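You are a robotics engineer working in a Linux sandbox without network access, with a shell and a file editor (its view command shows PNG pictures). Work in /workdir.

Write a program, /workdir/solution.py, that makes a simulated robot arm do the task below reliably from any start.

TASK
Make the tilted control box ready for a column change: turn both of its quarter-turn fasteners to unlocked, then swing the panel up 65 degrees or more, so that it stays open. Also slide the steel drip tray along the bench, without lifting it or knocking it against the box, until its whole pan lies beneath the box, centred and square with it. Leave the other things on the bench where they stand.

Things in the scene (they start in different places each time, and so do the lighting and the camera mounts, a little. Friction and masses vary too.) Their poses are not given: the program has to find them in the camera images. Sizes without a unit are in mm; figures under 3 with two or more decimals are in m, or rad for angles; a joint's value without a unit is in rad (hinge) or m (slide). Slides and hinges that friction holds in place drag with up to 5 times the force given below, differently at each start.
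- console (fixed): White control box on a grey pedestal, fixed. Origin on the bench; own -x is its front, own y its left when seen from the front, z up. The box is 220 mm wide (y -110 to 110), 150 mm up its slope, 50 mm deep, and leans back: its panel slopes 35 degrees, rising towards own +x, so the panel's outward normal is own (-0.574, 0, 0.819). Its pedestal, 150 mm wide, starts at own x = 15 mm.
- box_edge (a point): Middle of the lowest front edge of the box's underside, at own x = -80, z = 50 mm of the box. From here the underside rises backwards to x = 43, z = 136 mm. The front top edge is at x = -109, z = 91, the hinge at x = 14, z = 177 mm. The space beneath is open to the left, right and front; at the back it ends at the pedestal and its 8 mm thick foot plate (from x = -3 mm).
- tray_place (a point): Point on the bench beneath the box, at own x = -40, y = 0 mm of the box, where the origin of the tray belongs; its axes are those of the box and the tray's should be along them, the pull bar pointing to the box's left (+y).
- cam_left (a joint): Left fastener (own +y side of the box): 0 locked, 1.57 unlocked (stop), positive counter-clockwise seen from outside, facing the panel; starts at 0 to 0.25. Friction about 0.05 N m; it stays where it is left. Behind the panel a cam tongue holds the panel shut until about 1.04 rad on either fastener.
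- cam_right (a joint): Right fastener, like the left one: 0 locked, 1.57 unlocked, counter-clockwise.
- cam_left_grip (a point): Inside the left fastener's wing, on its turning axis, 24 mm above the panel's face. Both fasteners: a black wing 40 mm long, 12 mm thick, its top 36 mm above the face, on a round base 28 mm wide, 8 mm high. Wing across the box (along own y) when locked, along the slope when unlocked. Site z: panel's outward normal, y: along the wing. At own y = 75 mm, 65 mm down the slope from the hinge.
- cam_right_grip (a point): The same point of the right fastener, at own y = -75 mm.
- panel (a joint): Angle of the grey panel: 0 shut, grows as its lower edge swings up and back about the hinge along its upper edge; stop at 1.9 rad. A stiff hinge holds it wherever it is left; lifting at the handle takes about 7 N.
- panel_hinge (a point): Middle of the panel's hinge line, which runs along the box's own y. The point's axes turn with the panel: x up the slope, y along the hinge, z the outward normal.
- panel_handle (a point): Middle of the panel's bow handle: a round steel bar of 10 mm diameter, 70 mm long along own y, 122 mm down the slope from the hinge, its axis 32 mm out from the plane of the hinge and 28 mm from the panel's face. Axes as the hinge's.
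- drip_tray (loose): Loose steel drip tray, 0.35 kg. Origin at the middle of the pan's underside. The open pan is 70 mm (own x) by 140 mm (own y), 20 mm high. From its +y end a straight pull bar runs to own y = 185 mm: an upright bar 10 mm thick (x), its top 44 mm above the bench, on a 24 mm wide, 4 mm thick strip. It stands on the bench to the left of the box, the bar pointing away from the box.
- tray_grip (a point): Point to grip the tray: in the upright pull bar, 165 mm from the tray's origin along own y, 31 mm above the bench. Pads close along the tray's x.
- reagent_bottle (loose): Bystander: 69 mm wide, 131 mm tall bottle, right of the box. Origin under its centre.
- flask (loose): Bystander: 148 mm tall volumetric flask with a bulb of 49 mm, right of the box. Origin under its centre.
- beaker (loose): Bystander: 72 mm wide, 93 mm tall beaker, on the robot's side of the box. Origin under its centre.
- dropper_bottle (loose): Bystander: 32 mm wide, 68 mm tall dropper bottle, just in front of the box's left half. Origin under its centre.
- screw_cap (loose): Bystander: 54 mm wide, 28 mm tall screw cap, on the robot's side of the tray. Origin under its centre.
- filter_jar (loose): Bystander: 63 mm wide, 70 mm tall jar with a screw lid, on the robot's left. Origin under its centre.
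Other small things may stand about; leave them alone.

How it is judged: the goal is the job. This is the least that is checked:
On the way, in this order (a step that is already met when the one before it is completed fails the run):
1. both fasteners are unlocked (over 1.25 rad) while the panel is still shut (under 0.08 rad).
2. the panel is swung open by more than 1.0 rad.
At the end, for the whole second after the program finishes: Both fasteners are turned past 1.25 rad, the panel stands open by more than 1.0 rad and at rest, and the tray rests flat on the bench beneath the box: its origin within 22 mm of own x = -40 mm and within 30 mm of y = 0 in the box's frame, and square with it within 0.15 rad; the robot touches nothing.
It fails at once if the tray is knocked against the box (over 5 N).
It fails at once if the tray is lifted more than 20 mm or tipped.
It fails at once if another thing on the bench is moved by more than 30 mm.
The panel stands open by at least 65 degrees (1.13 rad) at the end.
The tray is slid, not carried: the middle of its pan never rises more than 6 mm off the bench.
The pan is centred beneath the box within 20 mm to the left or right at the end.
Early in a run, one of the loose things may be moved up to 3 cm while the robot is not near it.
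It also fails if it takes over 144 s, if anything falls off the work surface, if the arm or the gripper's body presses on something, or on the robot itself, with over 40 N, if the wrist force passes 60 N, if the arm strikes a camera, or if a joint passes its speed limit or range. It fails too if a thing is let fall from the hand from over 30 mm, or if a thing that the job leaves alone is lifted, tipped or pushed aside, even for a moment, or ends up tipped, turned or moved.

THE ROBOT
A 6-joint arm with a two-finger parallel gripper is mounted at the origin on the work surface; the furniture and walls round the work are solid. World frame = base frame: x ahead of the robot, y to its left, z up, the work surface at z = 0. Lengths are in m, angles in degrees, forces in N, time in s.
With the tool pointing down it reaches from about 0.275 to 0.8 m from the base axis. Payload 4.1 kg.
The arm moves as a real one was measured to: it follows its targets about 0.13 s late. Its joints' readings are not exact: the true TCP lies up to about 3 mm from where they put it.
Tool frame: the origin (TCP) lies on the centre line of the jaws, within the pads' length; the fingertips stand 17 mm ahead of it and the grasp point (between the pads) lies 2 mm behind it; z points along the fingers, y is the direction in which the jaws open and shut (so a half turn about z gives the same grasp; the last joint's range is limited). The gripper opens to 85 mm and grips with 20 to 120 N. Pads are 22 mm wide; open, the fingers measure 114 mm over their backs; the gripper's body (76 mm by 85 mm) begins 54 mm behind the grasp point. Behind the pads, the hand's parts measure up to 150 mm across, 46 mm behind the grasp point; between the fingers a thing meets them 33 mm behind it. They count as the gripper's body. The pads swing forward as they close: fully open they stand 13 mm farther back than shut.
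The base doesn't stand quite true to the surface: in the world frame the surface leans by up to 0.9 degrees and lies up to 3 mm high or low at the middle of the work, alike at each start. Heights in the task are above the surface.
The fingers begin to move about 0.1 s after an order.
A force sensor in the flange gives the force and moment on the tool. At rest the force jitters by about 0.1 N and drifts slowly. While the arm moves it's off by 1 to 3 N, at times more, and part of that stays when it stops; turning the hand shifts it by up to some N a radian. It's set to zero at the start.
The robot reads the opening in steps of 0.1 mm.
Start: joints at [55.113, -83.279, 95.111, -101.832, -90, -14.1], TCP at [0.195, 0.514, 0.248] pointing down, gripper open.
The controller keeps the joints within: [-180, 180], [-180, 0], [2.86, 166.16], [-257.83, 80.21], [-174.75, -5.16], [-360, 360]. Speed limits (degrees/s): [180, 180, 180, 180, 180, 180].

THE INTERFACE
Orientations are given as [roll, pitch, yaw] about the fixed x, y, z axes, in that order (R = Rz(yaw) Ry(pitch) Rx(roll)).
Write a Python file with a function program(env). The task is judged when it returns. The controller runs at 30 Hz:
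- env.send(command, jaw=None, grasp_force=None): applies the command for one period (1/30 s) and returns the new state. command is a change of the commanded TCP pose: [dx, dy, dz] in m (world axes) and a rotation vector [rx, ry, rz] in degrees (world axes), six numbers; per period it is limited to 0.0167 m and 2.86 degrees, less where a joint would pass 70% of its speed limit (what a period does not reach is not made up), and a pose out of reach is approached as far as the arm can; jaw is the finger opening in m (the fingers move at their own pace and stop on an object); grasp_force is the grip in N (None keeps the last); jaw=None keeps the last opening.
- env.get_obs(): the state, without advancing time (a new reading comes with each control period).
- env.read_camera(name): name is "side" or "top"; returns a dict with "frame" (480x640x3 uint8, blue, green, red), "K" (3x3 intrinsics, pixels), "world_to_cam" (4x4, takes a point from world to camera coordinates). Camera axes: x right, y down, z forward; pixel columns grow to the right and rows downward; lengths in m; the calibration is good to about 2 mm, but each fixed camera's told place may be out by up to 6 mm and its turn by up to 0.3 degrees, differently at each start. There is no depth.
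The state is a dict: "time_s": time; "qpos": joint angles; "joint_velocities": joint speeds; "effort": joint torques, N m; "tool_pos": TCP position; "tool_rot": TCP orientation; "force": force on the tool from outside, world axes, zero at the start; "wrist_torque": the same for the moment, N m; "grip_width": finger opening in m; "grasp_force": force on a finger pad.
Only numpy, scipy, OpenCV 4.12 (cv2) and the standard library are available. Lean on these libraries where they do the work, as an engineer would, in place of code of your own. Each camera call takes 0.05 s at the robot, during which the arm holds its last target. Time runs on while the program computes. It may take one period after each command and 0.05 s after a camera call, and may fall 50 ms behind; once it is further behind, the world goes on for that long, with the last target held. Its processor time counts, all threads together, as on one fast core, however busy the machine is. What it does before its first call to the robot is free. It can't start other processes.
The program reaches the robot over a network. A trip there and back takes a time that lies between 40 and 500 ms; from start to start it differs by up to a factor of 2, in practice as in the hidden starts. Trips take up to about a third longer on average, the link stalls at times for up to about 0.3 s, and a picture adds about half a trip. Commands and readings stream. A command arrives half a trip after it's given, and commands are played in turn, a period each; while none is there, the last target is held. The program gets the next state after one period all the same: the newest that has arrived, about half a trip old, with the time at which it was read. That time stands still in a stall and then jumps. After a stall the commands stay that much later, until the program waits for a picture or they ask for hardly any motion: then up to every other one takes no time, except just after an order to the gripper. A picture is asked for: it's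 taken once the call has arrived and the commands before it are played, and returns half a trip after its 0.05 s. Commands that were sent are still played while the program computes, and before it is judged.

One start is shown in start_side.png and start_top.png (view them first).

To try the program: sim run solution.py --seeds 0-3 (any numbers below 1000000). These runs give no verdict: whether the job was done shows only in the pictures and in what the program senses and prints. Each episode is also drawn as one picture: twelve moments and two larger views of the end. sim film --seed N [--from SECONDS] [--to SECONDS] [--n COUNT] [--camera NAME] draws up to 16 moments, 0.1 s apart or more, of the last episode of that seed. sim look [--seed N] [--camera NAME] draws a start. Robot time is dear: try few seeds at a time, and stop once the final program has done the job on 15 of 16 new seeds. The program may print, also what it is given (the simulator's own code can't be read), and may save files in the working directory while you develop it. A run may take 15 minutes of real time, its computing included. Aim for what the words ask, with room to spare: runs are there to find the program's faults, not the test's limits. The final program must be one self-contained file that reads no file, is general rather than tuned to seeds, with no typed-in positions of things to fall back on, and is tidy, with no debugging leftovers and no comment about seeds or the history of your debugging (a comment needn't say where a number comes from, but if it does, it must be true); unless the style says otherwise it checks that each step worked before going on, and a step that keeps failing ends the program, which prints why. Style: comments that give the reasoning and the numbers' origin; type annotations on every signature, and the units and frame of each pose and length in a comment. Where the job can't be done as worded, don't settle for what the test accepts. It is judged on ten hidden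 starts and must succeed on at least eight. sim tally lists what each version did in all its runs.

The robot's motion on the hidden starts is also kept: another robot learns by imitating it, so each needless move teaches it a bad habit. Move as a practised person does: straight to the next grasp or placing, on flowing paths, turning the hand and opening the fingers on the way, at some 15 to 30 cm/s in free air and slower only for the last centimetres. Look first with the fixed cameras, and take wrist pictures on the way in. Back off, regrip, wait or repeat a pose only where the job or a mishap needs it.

View /workdir/start_side.png

View /workdir/start_top.png

```bash
cd /workdir; ls -la; sim --help; sim run --help; sim look --help; sim film --help; nproc; python3 -V; python3 -c "import numpy, scipy, cv2; print(numpy.__version__, scipy.__version__, cv2.__version__)"; pip list 2>/dev/null
```

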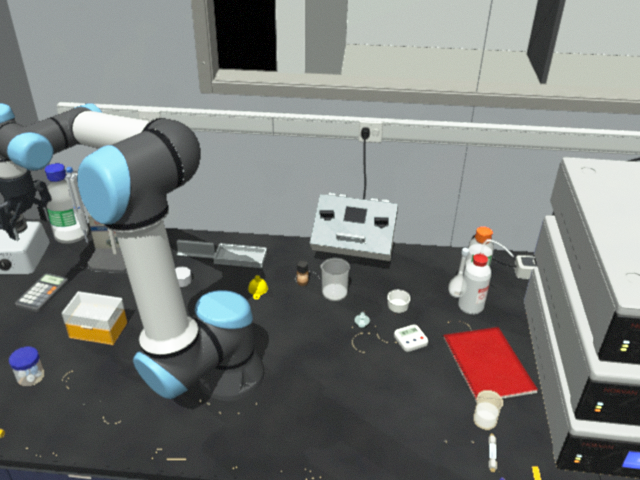

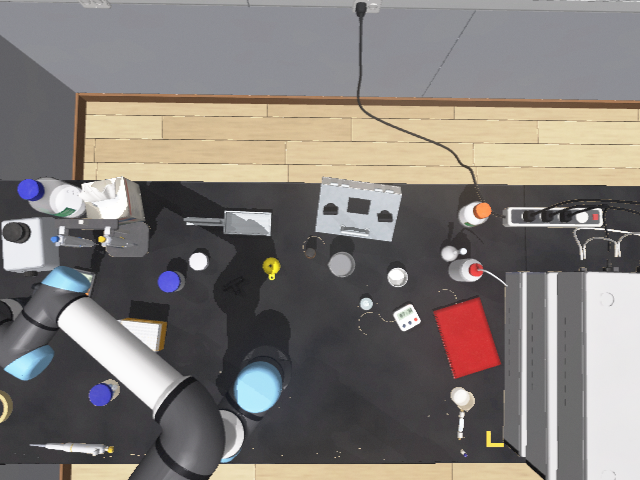

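```text
total 860
drwxr-xr-x  3 agent agent   4096 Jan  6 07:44 .
drwxr-xr-x 23 root  root    4096 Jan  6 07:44 ..
drwxr-xr-x  2 agent agent   4096 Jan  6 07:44 pics
-rw-r--r--  1 agent agent 464936 Jan  1  1970 start_side.png
-rw-r--r--  1 agent agent 400688 Jan  1  1970 start_top.png
usage: sim [-h] {run,look,film,tally} ...

positional arguments:
  {run,look,film,tally}

options:
  -h, --help            show this help message and exit
usage: sim run [-h] [--seeds SEEDS] [--film] program

positional arguments:
  program

options:
  -h, --help     show this help message and exit
  --seeds SEEDS
  --film
usage: sim look [-h] [--seed SEED] [--camera CAMERA]

options:
  -h, --help       show this help message and exit
  --seed SEED
  --camera CAMERA
usage: sim film [-h] [--seed SEED] [--from START] [--to STOP] [--n N]
                [--camera CAMERA]

options:
  -h, --help       show this help message and exit
  --seed SEED
  --from START
  --to STOP
  --n N
  --camera CAMERA
4
Python 3.13.15
2.3.5 1.16.1 4.12.0
```

```bash
cd /workdir; mkdir -p data; cat > cap.py <<'E'
import numpy as np, pickle, time, os
def program(env):
    o=env.get_obs(); 
    d={'obs':o}
    for c in ('top','side'):
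        d[c]=env.read_camera(c)
        print(c,env.get_obs()['time_s'])
    d['top2']=env.read_camera('top');d['side2']=env.read_camera('side')
    n=len(os.listdir('data'))
    pickle.dump(d,open(f'data/c{n:03d}.pkl','wb'))
    np.set_printoptions(precision=4,suppress=True)
    if n==0:
        print(o)
    for c in ('top','side'): print(d[c]['K'],np.linalg.inv(d[c]['world_to_cam']))
E
time sim run cap.py --seeds 0-1; ls data pics; sim look --seed 2; sim tally
```

```text
seed 0: ran (4.63 s)
  peaks (forces smoothed over 0.04 s; joint_speed as a share of its limit): {'wrist_N': 0.02, 'joint_speed': 0.0}
  printed:
    top 0.55
    side 1.3333
    [[477.2652   0.     322.2043]
     [  0.     477.2652 240.5248]
     [  0.       0.       1.    ]] [[ 0.0026 -0.9951  0.0987  0.2722]
     [-1.     -0.0033 -0.0063 -0.129 ]
     [ 0.0066 -0.0987 -0.9951  1.4349]
     [ 0.      0.      0.      1.    ]]
    [[645.4756   0.     310.3969]
     [  0.     645.4756 240.2863]
     [  0.       0.       1.    ]] [[ 0.0584 -0.5717  0.8184 -1.0488]
     [-0.9982 -0.0234  0.0549 -0.2625]
     [-0.0123 -0.8201 -0.5721  1.1226]
     [ 0.      0.      0.      1.    ]]
seed 1: ran (3.74 s)
  peaks (forces smoothed over 0.04 s; joint_speed as a share of its limit): {'wrist_N': 0.02, 'joint_speed': 0.0}
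  printed:
    top 0.4083
    side 0.9667
    {'time_s': 0.0, 'qpos': array([  55.1126,  -83.2794,   95.1108, -101.8322,  -90.0002,  -14.1003]), 'joint_velocities': array([-0.0403,  0.0389, -0.1747,  0.0237,  0.1651,  0.1157]), 'effort': array([  0.3577, -28.09  , -22.6684,  -2.5145,   0.0235,   0.0033]), 'tool_pos': array([0.1952, 0.5142, 0.2483]), 'tool_rot': array([179.9996,  -0.0008,  69.2128]), 'force': array([0., 0., 0.]), 'wrist_torque': array([0.0074, 0.0049, 0.0028]), 'grasp_force': 0.0, 'grip_width': 0.085396}
    [[477.2652   0.     322.2043]
     [  0.     477.2652 240.5248]
     [  0.       0.       1.    ]] [[-0.0194 -0.9971  0.0742  0.272 ]
     [-0.9998  0.0186 -0.0114 -0.1398]
     [ 0.01   -0.0744 -0.9972  1.4305]
     [ 0.      0.      0.      1.    ]]
    [[645.4756   0.     310.3969]
     [  0.     645.4756 240.2863]
     [  0.       0.       1.    ]] [[ 0.0548 -0.589   0.8063 -1.0315]
     [-0.9985 -0.0313  0.0451 -0.2574]
     [-0.0013 -0.8075 -0.5898  1.146 ]
     [ 0.      0.      0.      1.    ]]
2 run
data:
c000.pkl
c001.pkl

pics:
picture: /workdir/pics/look_1.png
version 1, cap.py: 2 runs, on seeds 0-1; peak wrist force 0 N, highest fall 0 mm, largest shift of a thing to be left alone 2 mm
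The program as it stands hasn't run.

real	0m18.442s
user	0m0.051s
sys	0m0.015s
```

```bash
cd /workdir; sed -i 's/^    for c in (.top.,.side.): print.*//; s/^        print(c,.*//' cap.py; sim run cap.py --seeds 2-11 | grep -v peaks; cat > mont.py <<'E'
import pickle,glob,cv2,numpy as np
fs=sorted(glob.glob('data/c*.pkl'))
D=[pickle.load(open(f,'rb')) for f in fs]
def m(cam,x0,y0,x1,y1,s,cols):
    ims=[cv2.resize(d[cam]['frame'][y0:y1,x0:x1],None,fx=s,fy=s,interpolation=cv2.INTER_CUBIC) for d in D]
    return np.vstack([np.hstack(ims[i:i+cols]) for i in range(0,len(ims),cols)])
cv2.imwrite('m_top.png',m('top',140,150,480,320,2,3))
cv2.imwrite('m_side.png',m('side',140,160,480,330,2,3))
d=D[0]
cv2.imwrite('z.png',np.vstack([cv2.resize(d[c]['frame'][160:300,160:430],None,fx=6,fy=6,interpolation=cv2.INTER_CUBIC) for c in('top','side')]))
E
python3 mont.py
```

View /workdir/m_top.png

View /workdir/m_side.png

View /workdir/z.png

```text
seed 2: ran (3.33 s)
seed 3: ran (4.53 s)
seed 4: ran (3.79 s)
seed 5: ran (3.46 s)
seed 6: ran (4.63 s)
seed 7: ran (3.75 s)
seed 8: ran (3.52 s)
seed 9: ran (4.46 s)
seed 10: ran (4.11 s)
seed 11: ran (3.27 s)
10 run
```

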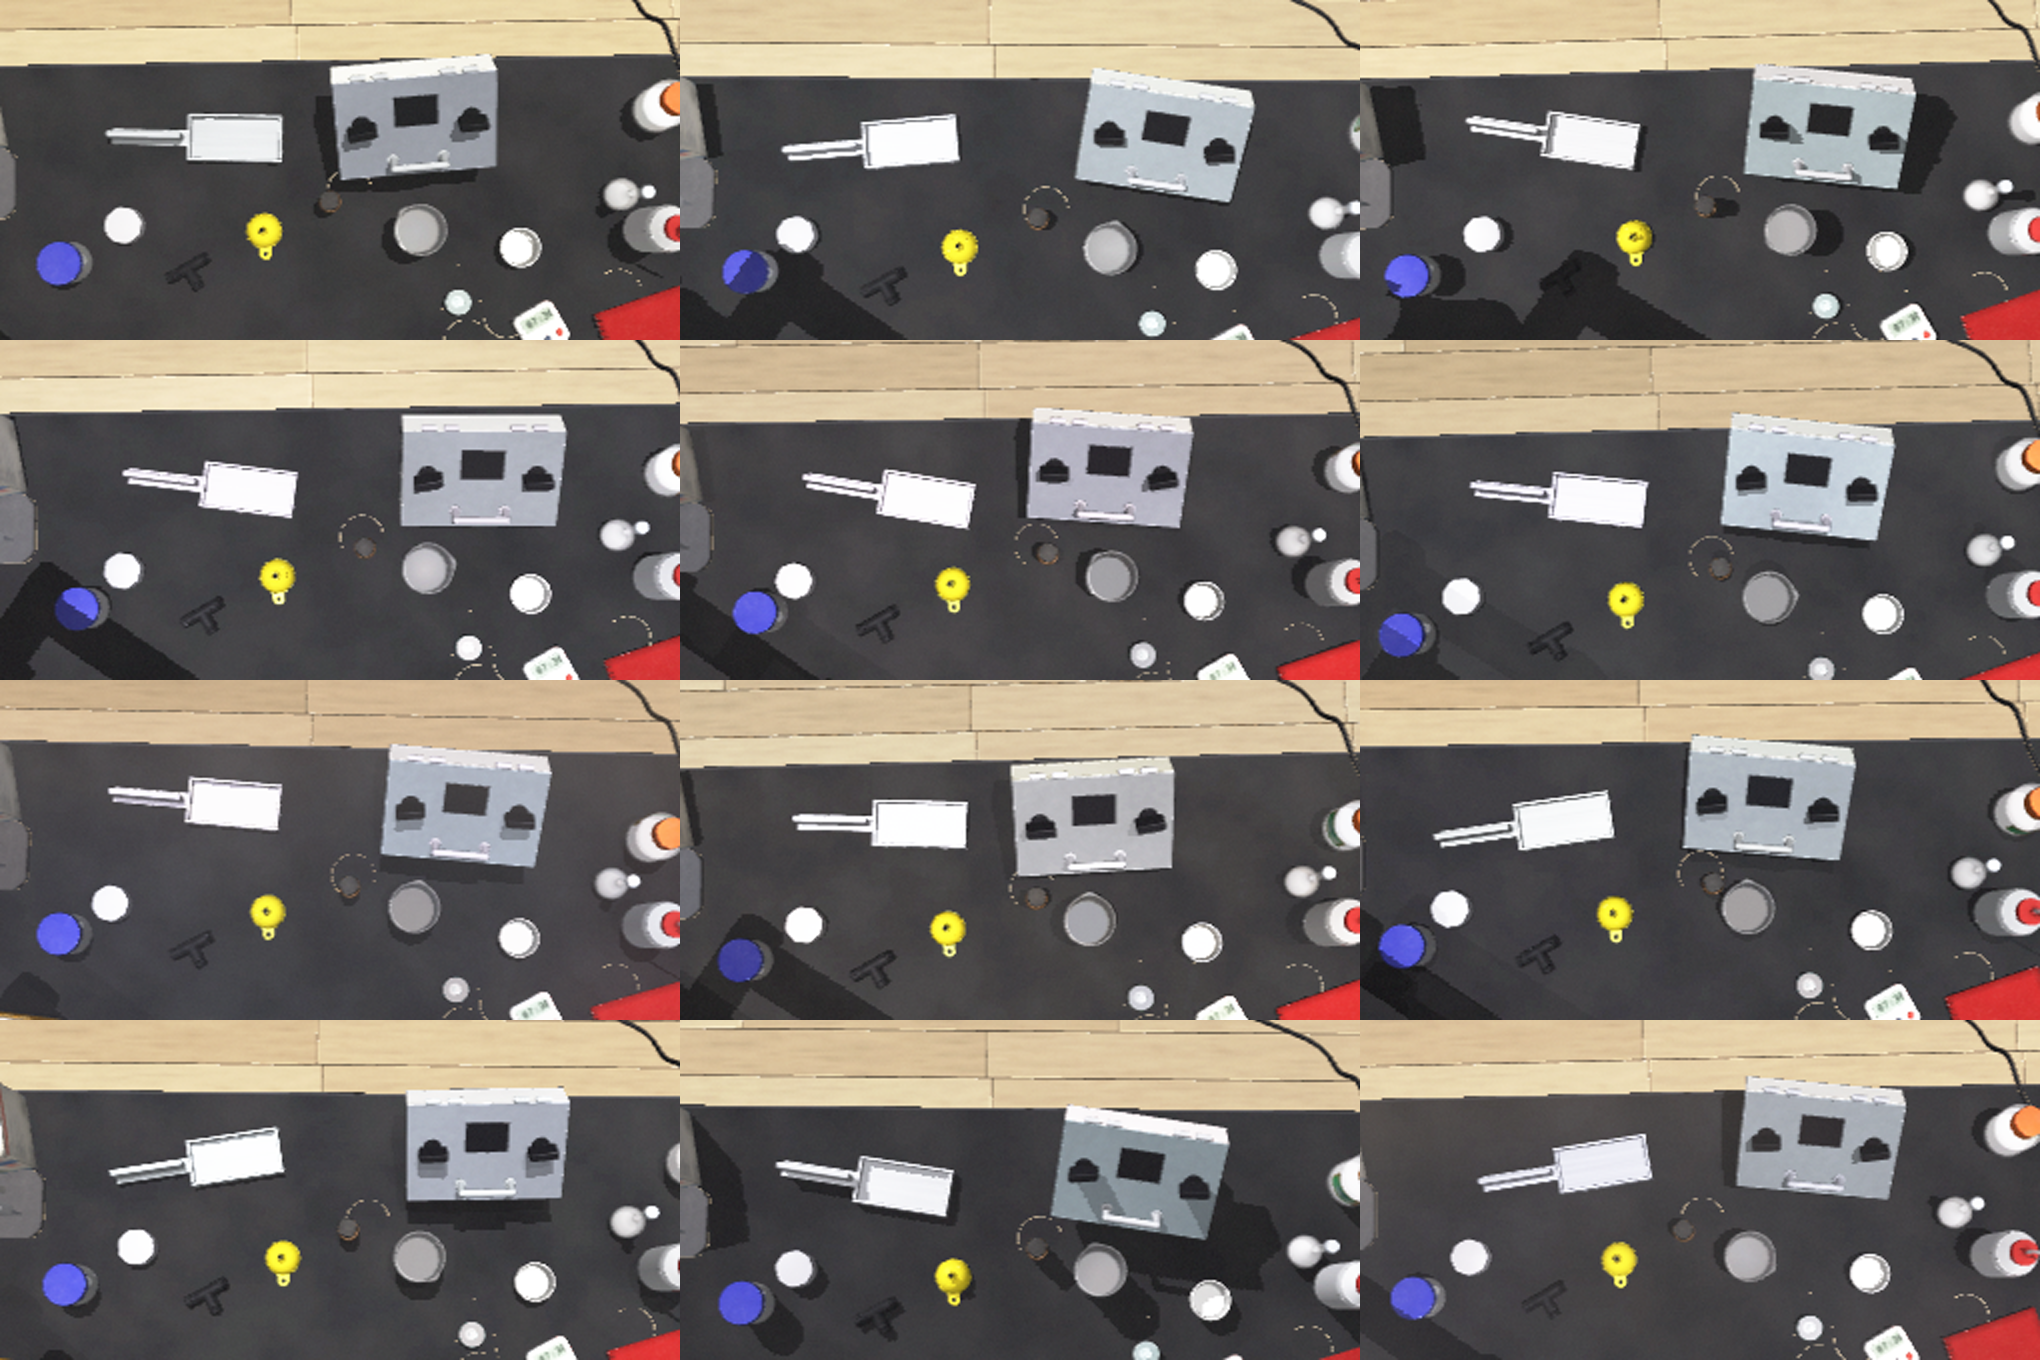

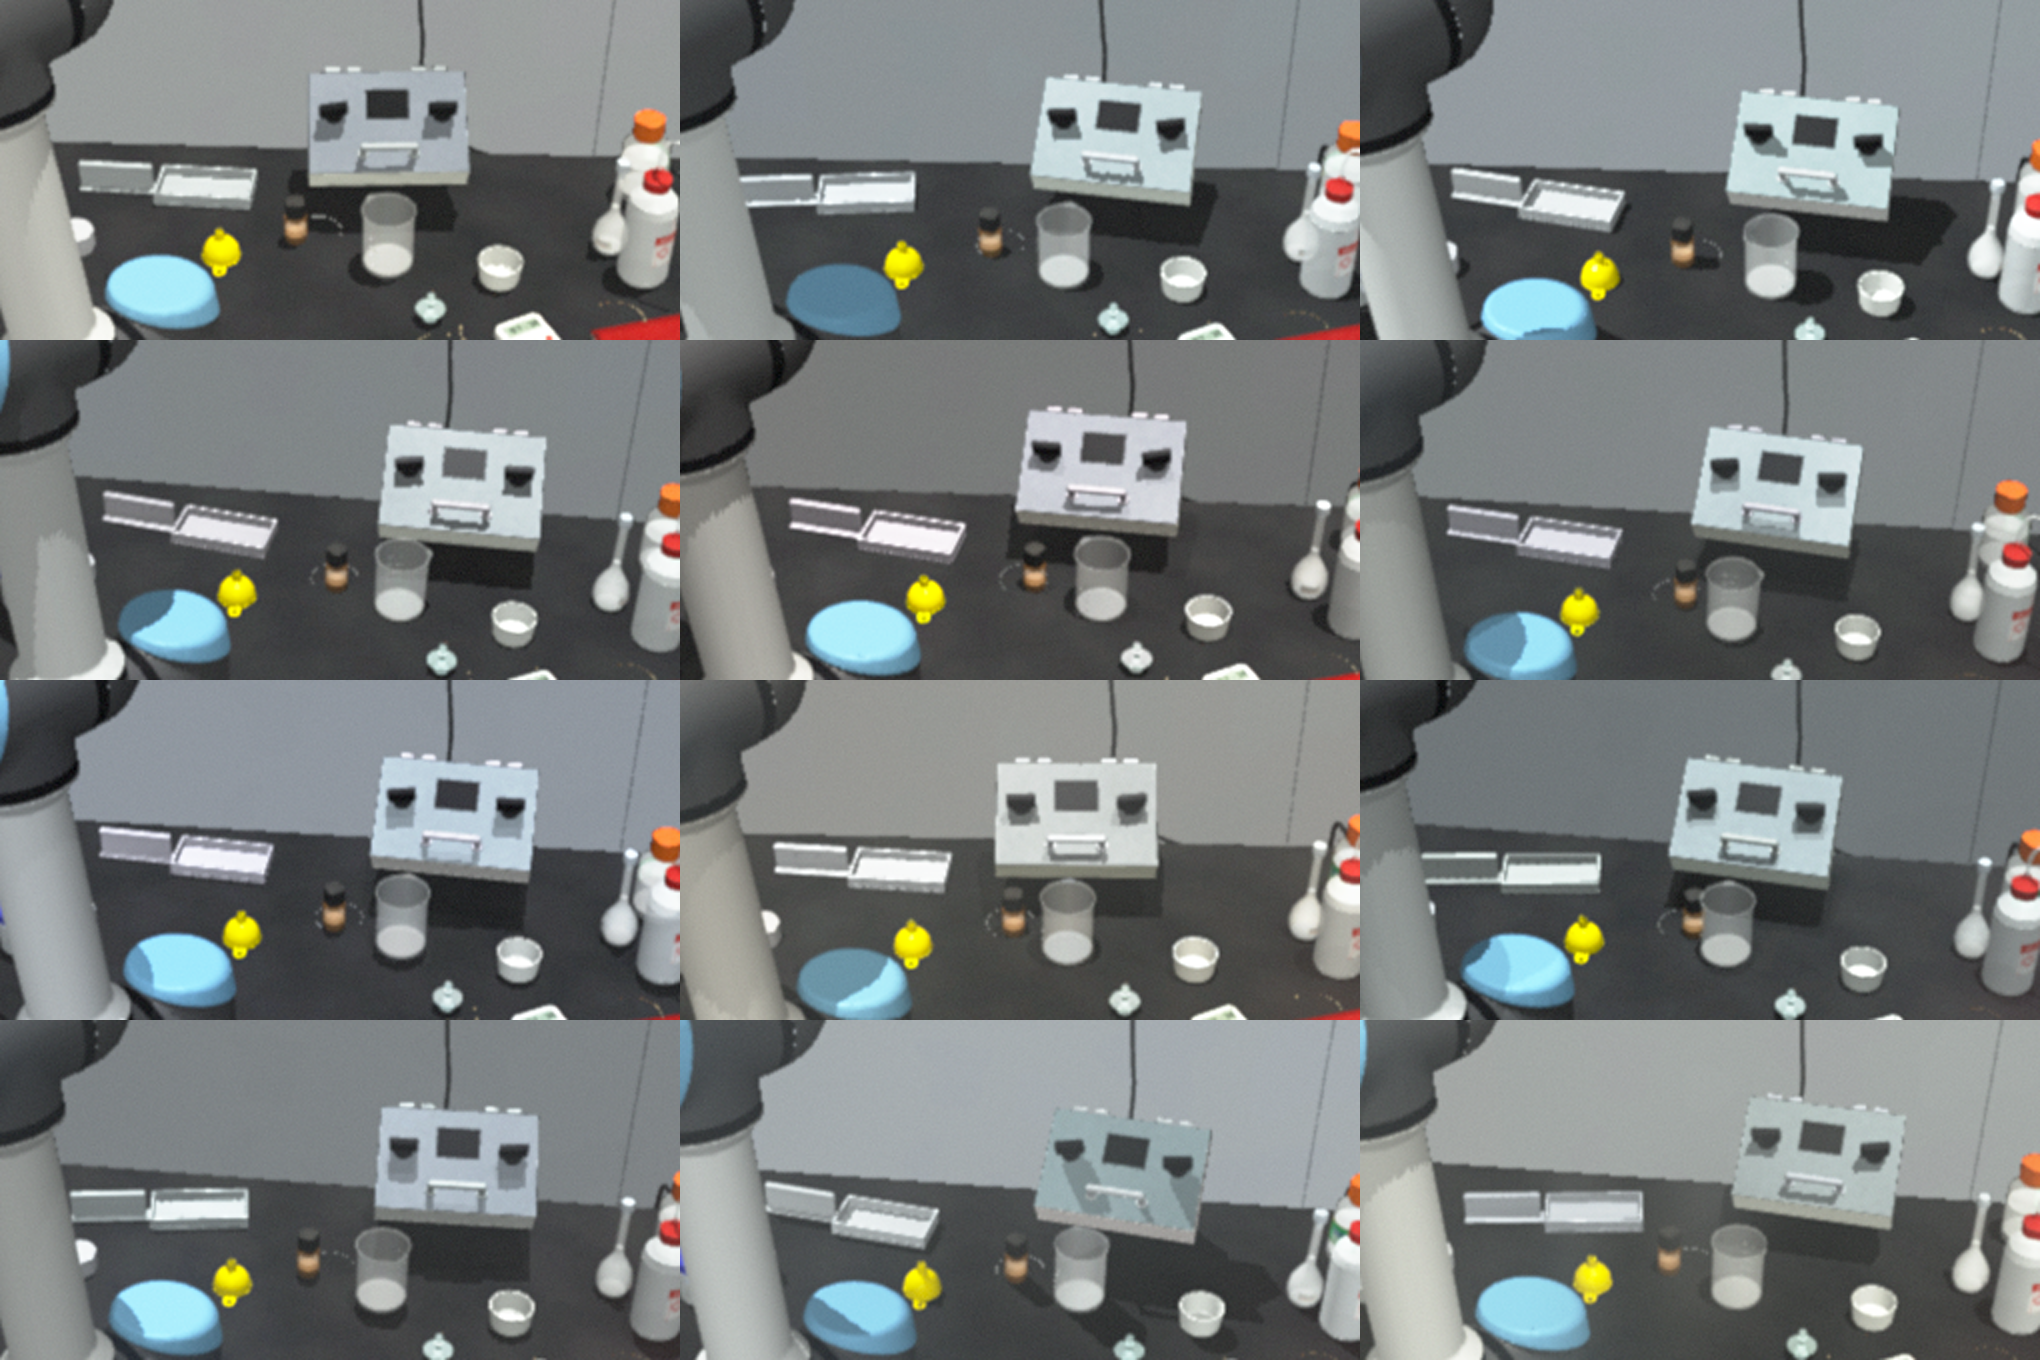

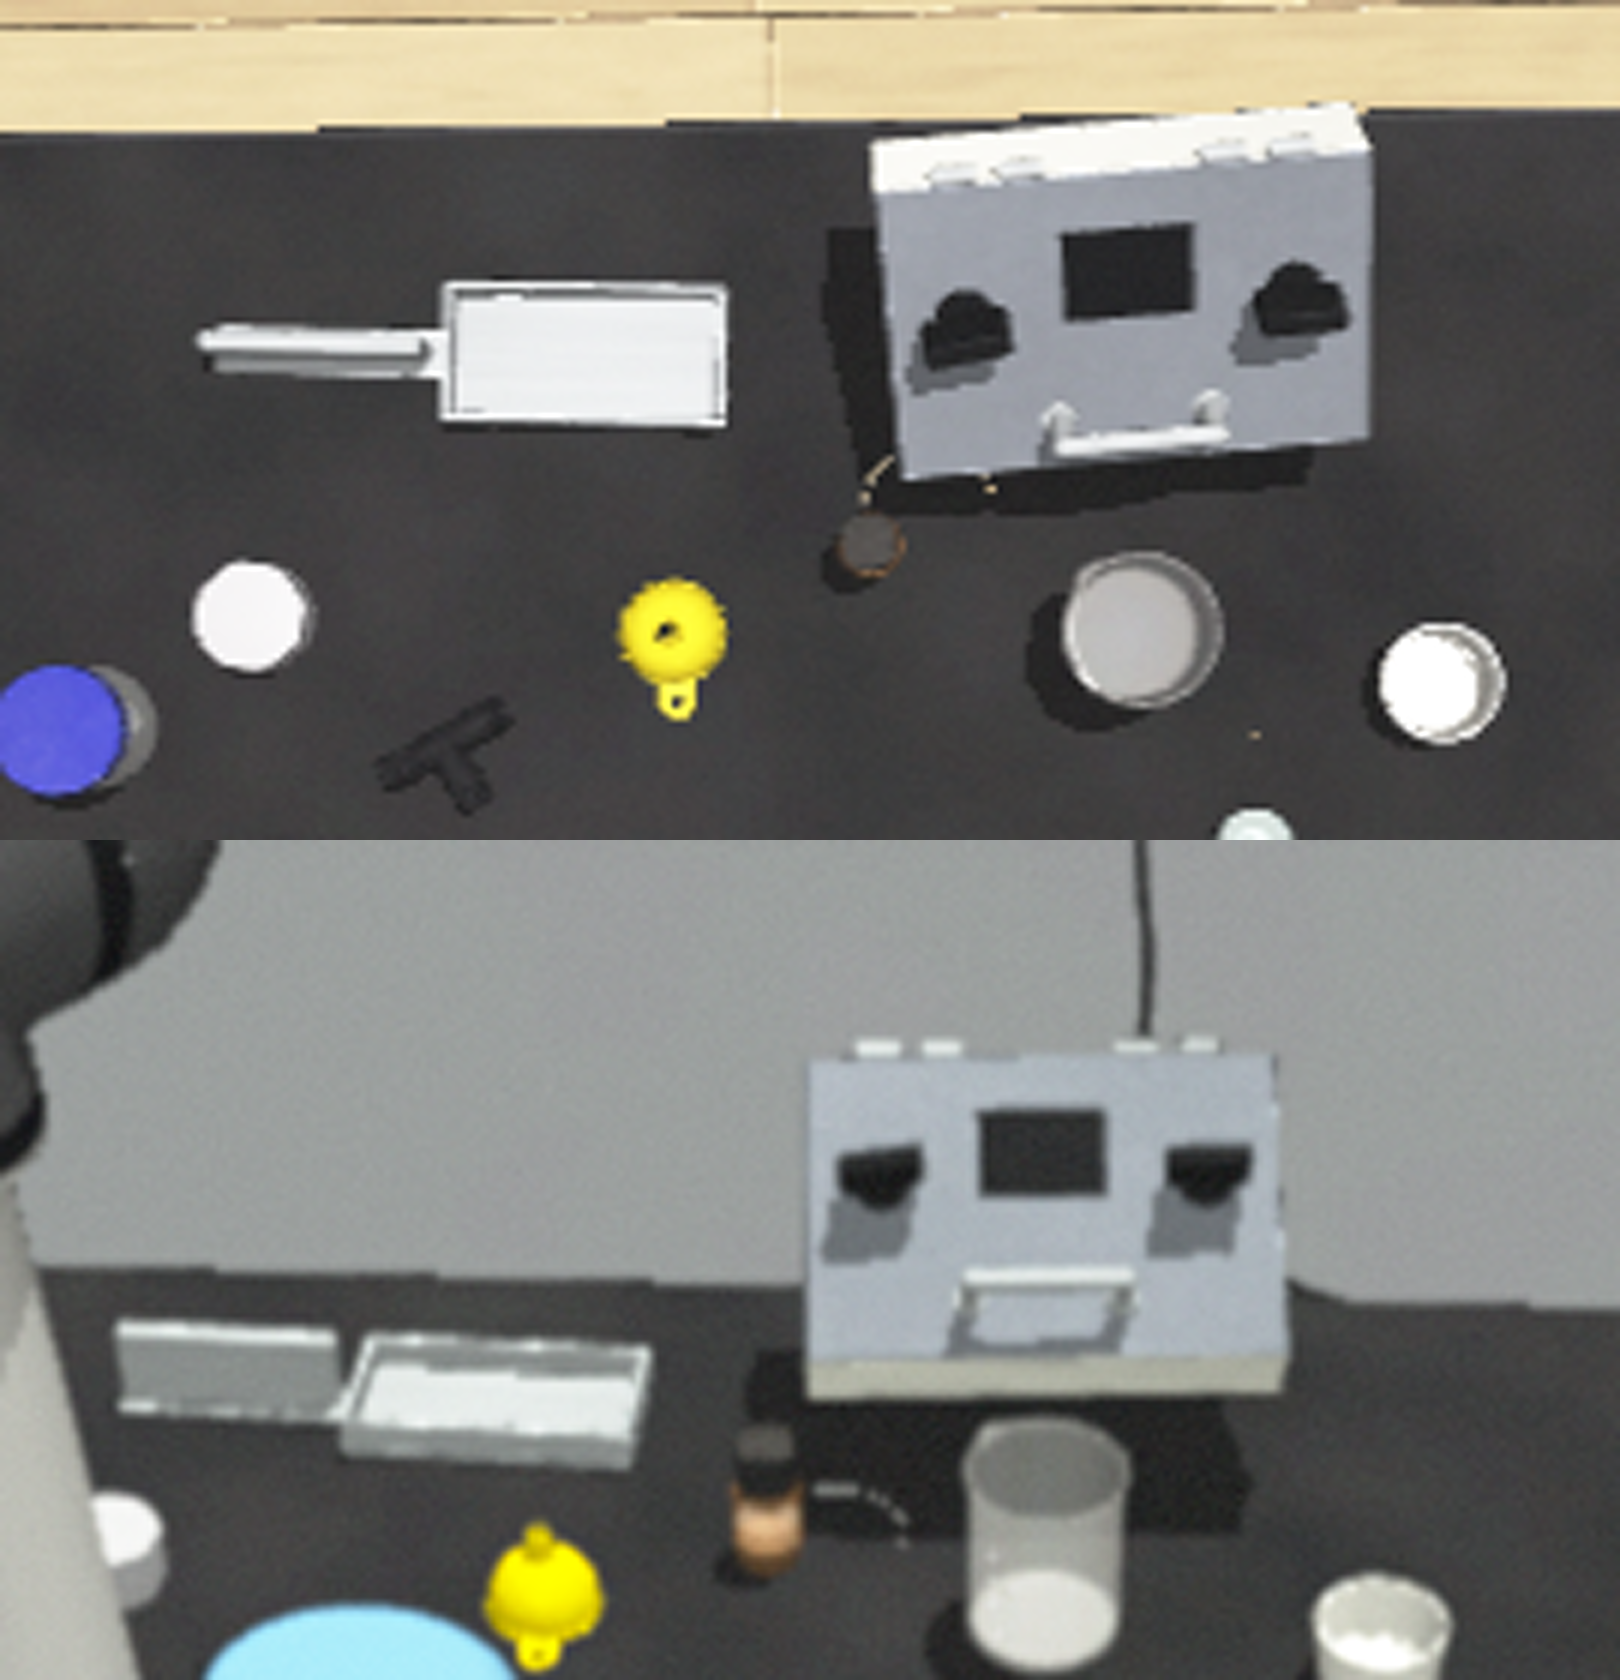

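```bash
cd /workdir; cat > vis.py <<'E'
import itertools, cv2, numpy as np
from scipy.optimize import least_squares
from scipy.ndimage import map_coordinates
from scipy.spatial.transform import Rotation as Rot
S=np.radians(35)
UP=np.array([np.cos(S),0,np.sin(S)]); N=np.array([-np.sin(S),0,np.cos(S)]); Y=np.array([0,1.,0])
HINGE=np.array([.014,0,.177])
def pp(down,y,out): return HINGE-down*UP+y*Y+out*N
def cub(a,b,c): return np.array(list(itertools.product(a,b,c)),float)
def pcub(a,b,c): return np.array([pp(*p) for p in cub(a,b,c)])
def box_parts(d=(.026,.071,.030),face=.004):
    return [(pcub((0,.15),(-.11,.11),(-.05,face)),1),(pcub(d[:2],(-d[2],d[2]),(face+.001,)),-1)]
def tray_parts(y0=.08):
    return [(cub((-.035,.035),(-.07,.07),(0,.02)),1),(cub((-.012,.012),(.07,.185),(0,.004)),1),(cub((-.005,.005),(y0,.185),(0,.044)),1)]
def place(p,pts): # x y yaw z
    return pts@Rot.from_euler('z',p[2]).as_matrix().T+[p[0],p[1],p[3] if len(p)>3 else 0]
def proj(c,P):
    T=c['world_to_cam']; q=(P@T[:3,:3].T+T[:3,3])@c['K'].T
    return q[...,:2]/q[...,2:]
def samples(c,parts,pose):
    uv=[proj(c,place(pose,p)).astype(np.float32) for p,_ in parts]
    hs=[cv2.convexHull(u,returnPoints=False)[:,0] for u in uv]
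    P=[];Nn=[];sg=[]
    for k,(p,s) in enumerate(parts):
        h=hs[k]
        for i,j in zip(h,np.roll(h,-1)):
            d=uv[k][j]-uv[k][i];L=np.linalg.norm(d)
            if L<6: continue
            n=np.array([d[1],-d[0]])/L
            for t in np.arange(2,L-2,1.)/L:
                u=uv[k][i]+t*d
                if s>0 and any(m!=k and parts[m][1]>0 and cv2.pointPolygonTest(uv[m][hs[m]],tuple(map(float,u+n)),True)>-1 for m in range(len(parts))): continue
                P.append(p[i]+t*(p[j]-p[i]));Nn.append(n);sg.append(s)
    return np.array(P),np.array(Nn),np.array(sg)
def edges(c,parts,pose,reach):
    g=cv2.cvtColor(c['frame'],cv2.COLOR_BGR2GRAY).astype(np.float32)
    P,n,sg=samples(c,parts,pose); u=proj(c,place(pose,P))
    t=np.arange(-reach-1.5,reach+1.51,.25)
    q=u[:,None]+t[None,:,None]*n[:,None]
    pr=map_coordinates(g,[q[...,1],q[...,0]],order=1)*sg[:,None]
    drop=pr[:,:-8]-pr[:,8:]; tt=t[4:-4]
    dark=np.where(sg[:,None]>0,pr[:,8:],-pr[:,:-8])
    sc=np.where(dark<115,drop,0)
    k=sc.argmax(1); ok=(sc.max(1)>35)&(k>1)&(k<len(tt)-2)
    w=np.clip(drop-.6*sc.max(1)[:,None],0,None)*(abs(tt[None]-tt[k][:,None])<1.3)
    off=(w*tt).sum(1)/(w.sum(1)+1e-9)
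    return P[ok],n[ok],(u+off[:,None]*n)[ok],ok.mean()
def fit(c,parts,pose):
    pose=np.array(pose,float)
    for reach in (5,3,2):
        P,n,u,f=edges(c,parts,pose,reach)
        r=least_squares(lambda p:((proj(c,place(p[:3],P))-u)*n).sum(1)-p[3],np.r_[pose[:3],0],loss='cauchy',f_scale=reach/4,x_scale=[.003,.003,.03,1])
        pose=r.x[:3]
    return pose,f,np.median(abs(r.fun)),r.x[3],u
def coarse(c,parts,z,extra=[]):
    res=.004; xs=np.arange(.15,.85,res); ys=np.arange(-.65,.65,res)
    G=np.stack(list(np.meshgrid(xs,ys,indexing='ij'))+[np.full((len(xs),len(ys)),z)],-1)
    uv=proj(c,G).astype(np.float32)
    g=cv2.cvtColor(c['frame'],cv2.COLOR_BGR2GRAY)
    im=np.clip(cv2.remap(g,uv,None,cv2.INTER_LINEAR),70,130).astype(np.float32)
    best=(-1,)
    for yaw in np.radians(np.arange(-24,25,4)):
        polys=[(place([0,0,yaw],p)[:,:2]/res,s) for p,s in parts+extra]
        allp=np.vstack([p for p,_ in polys]); lo=allp.min(0)-4; hi=allp.max(0)+4
        t=np.zeros(np.ceil(hi-lo).astype(int),np.uint8)
        for p,s in polys: cv2.fillConvexPoly(t,cv2.convexHull(np.round((p-lo)[:,::-1]).astype(np.int32)),int(s>0))
        m=cv2.matchTemplate(im,t.astype(np.float32),cv2.TM_CCOEFF_NORMED)
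        _,v,_,(j,i)=cv2.minMaxLoc(m)
        if v>best[0]: best=(v,np.array([xs[i]-lo[0]*res,ys[j]-lo[1]*res,yaw]))
    return best
if __name__=='__main__':
    import pickle,glob,time
    np.set_printoptions(precision=1,suppress=True,linewidth=200)
    ims=[]
    for f in sorted(glob.glob('data/c*.pkl')):
        d=pickle.load(open(f,'rb')); t0=time.time()
        face=[(pcub((0,.15),(-.11,.11),(.004,)),1),box_parts()[1]]+[(pcub((.055,.075),(y-.018,y+.018),(.015,)),-1) for y in(-.075,.075)]
        vb,b=coarse(d['top'],face,.14); vt,t=coarse(d['top'],tray_parts(),.015)
        sc=np.array([1000,1000,57.3]); row=[]
        out=''
        for nm,parts,p in(('box',box_parts(),b),('tray',tray_parts(),t)):
            a=fit(d['top'],parts,p); s=fit(d['side'],parts,a[0])
            out+=f"{nm} {a[0]*sc} c{(p-a[0])*sc} side{(s[0]-a[0])*sc} f{a[1]:.2f},{s[1]:.2f} r{a[2]:.2f},{s[2]:.2f} b{a[3]:.2f},{s[3]:.2f} | "
            row.append((a,s,parts))
        print(f"{vb:.2f} {vt:.2f}",out,round(time.time()-t0,2))
        for k,cam in enumerate(('top','side')):
            im=cv2.resize(d[cam]['frame'],None,fx=6,fy=6,interpolation=cv2.INTER_CUBIC)
            for r in row:
                for u in r[k][4]: cv2.circle(im,tuple(((u+.5)*6).astype(int)),1,(0,0,255),-1)
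                for u in proj(d[cam],place(r[k][0],samples(d[cam],r[2],r[k][0])[0])): cv2.circle(im,tuple(((u+.5)*6).astype(int)),1,(0,255,0),-1)
            ims.append(im[170*6:280*6,170*6:440*6])
    cv2.imwrite('z.png',np.vstack(ims[:2]))
E
python3 vis.py
python3 - <<'E'
import numpy as np
def fk(q):
    d=[.1625,0,0,.1333,.0997,.0996];a=[0,-.425,-.3922,0,0,0];al=[np.pi/2,0,0,np.pi/2,-np.pi/2,0]
    T=np.diag([-1.,-1,1,1])
    for i in range(6):
        c,s=np.cos(q[i]),np.sin(q[i]);ca,sa=np.cos(al[i]),np.sin(al[i])
        T=T@np.array([[c,-s*ca,s*sa,a[i]*c],[s,c*ca,-c*sa,a[i]*s],[0,sa,ca,d[i]],[0,0,0,1]]);print(T[:3,3].round(4))
    print(T.round(3))
fk(np.radians([55.113, -83.279, 95.111, -101.832, -90, -14.1]))
E
```

View /workdir/z.png

```text
0.69 0.91 box [ 492.1 -222.7    3.8] c[ 1.1 -1.3 -3.8] side[  0.2 -12.6   0.5] f0.85,0.53 r0.19,0.08 b0.15,0.27 | tray [448.   37.7  -1.5] c[ 1.  -1.7  1.5] side[  1.6 -15.    0.2] f1.00,1.00 r0.19,0.19 b0.08,-0.14 |  0.22
0.66 0.92 box [ 502.4 -305.4   -8.6] c[-3.   1.9  0.6] side[-21.1   4.9   0.3] f0.83,0.52 r0.16,0.10 b0.07,0.41 | tray [474.2  65.4   5.5] c[ 0.2 -1.2  2.5] side[-20.1   0.8   0.2] f1.00,0.94 r0.12,0.23 b0.10,-0.10 |  0.21
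0.67 0.93 box [ 495.7 -300.8   -7.4] c[-0.3 -2.6 -0.6] side[ 5.7  9.  -0.1] f0.89,0.54 r0.18,0.08 b-0.00,0.15 | tray [467.9  54.6 -10. ] c[-1.5 -2.4  2. ] side[ 6.8  9.6 -0.2] f1.00,1.00 r0.15,0.24 b0.05,-0.24 |  0.19
0.72 0.93 box [ 487.7 -314.3   -0.7] c[-2.6  2.3  0.7] side[3.7 2.8 0.4] f1.00,0.51 r0.12,0.12 b0.19,0.07 | tray [443.9  26.3  -7.5] c[-1.5  1.9 -0.5] side[ 4.3 -0.   0.3] f1.00,0.95 r0.17,0.31 b0.04,-0.18 |  0.21
0.69 0.94 box [ 501.9 -245.6   -5. ] c[-1.3 -1.9  1. ] side[4.7 3.2 0.5] f0.74,0.56 r0.18,0.10 b0.17,0.07 | tray [442.5  27.2 -10.3] c[-0.1  1.   2.3] side[16.1  3.   1.7] f1.00,0.84 r0.17,0.22 b0.08,1.70 |  0.21
0.65 0.92 box [ 499.7 -276.6   -7.8] c[0.8 1.2 3.8] side[-3.1  0.4  0.4] f0.77,0.51 r0.19,0.11 b0.25,0.30 | tray [457.1  28.3  -7.3] c[-2.7 -0.1 -0.7] side[-2.8 -1.1  0.2] f1.00,0.99 r0.14,0.24 b0.13,-0.12 |  0.16
0.71 0.92 box [ 498.5 -299.2   -3.4] c[-2.  -0.2 -0.6] side[11.5  3.2 -0.1] f0.80,0.51 r0.17,0.14 b0.07,0.04 | tray [476.4  43.7  -3.3] c[-2.6 -1.4 -0.7] side[13.8  4.5 -0.1] f1.00,1.00 r0.15,0.24 b0.12,-0.25 |  0.15
0.72 0.92 box [ 491.3 -228.1    1.6] c[-2.1  0.1 -1.6] side[ 0.8 -7.4  0.4] f0.94,0.50 r0.18,0.10 b0.10,0.02 | tray [471.4  26.5  -2.6] c[-1.6 -0.2 -1.4] side[-0.1 -9.1  0.3] f1.00,1.00 r0.16,0.25 b0.12,-0.14 |  0.15
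0.69 0.93 box [ 501.2 -235.4   -5.4] c[-0.6 -0.1  1.4] side[-2.6  7.3  0.5] f0.83,0.60 r0.21,0.13 b0.11,0.26 | tray [453.7  62.8   8. ] c[-3.3  1.4 -0. ] side[12.6  5.   6.5] f1.00,0.76 r0.16,0.59 b0.12,0.48 |  0.18
0.73 0.91 box [ 511.3 -301.8    1.5] c[-2.1 -2.2 -1.5] side[-20.4  10.8   0.4] f0.73,0.51 r0.19,0.10 b0.33,0.35 | tray [474.4  67.4  10.2] c[ 1.8 -1.6  1.8] side[-19.8   6.8   0.2] f1.00,0.96 r0.16,0.17 b0.18,-0.11 |  0.18
0.66 0.94 box [ 480.  -280.3   -8.1] c[-0.7  0.9  0.1] side[20.5  7.8  0.3] f0.94,0.49 r0.15,0.12 b0.07,0.01 | tray [438.1  65.2  -8.1] c[ 0.3 -1.   0.1] side[19.3  9.6  0.4] f1.00,0.97 r0.10,0.16 b0.06,-0.26 |  0.18
0.68 0.95 box [ 506.3 -309.7   -6.9] c[-1.7  2.3  2.9] side[-3.6  7.7  0.4] f0.77,0.51 r0.16,0.11 b0.20,0.19 | tray [459.3  12.4   8.1] c[-0.9 -0.2 -0.1] side[-3.   6.3  0.3] f1.00,1.00 r0.18,0.26 b0.13,-0.07 |  0.18
[0.     0.     0.1625]
[0.0284 0.0408 0.5846]
[0.248  0.3557 0.5042]
[0.1387 0.4319 0.5042]
[0.1957 0.5137 0.5042]
[0.1957 0.5137 0.4046]
[[ 0.935 -0.355 -0.     0.196]
 [-0.355 -0.935 -0.     0.514]
 [-0.     0.    -1.     0.405]
 [ 0.     0.     0.     1.   ]]
```

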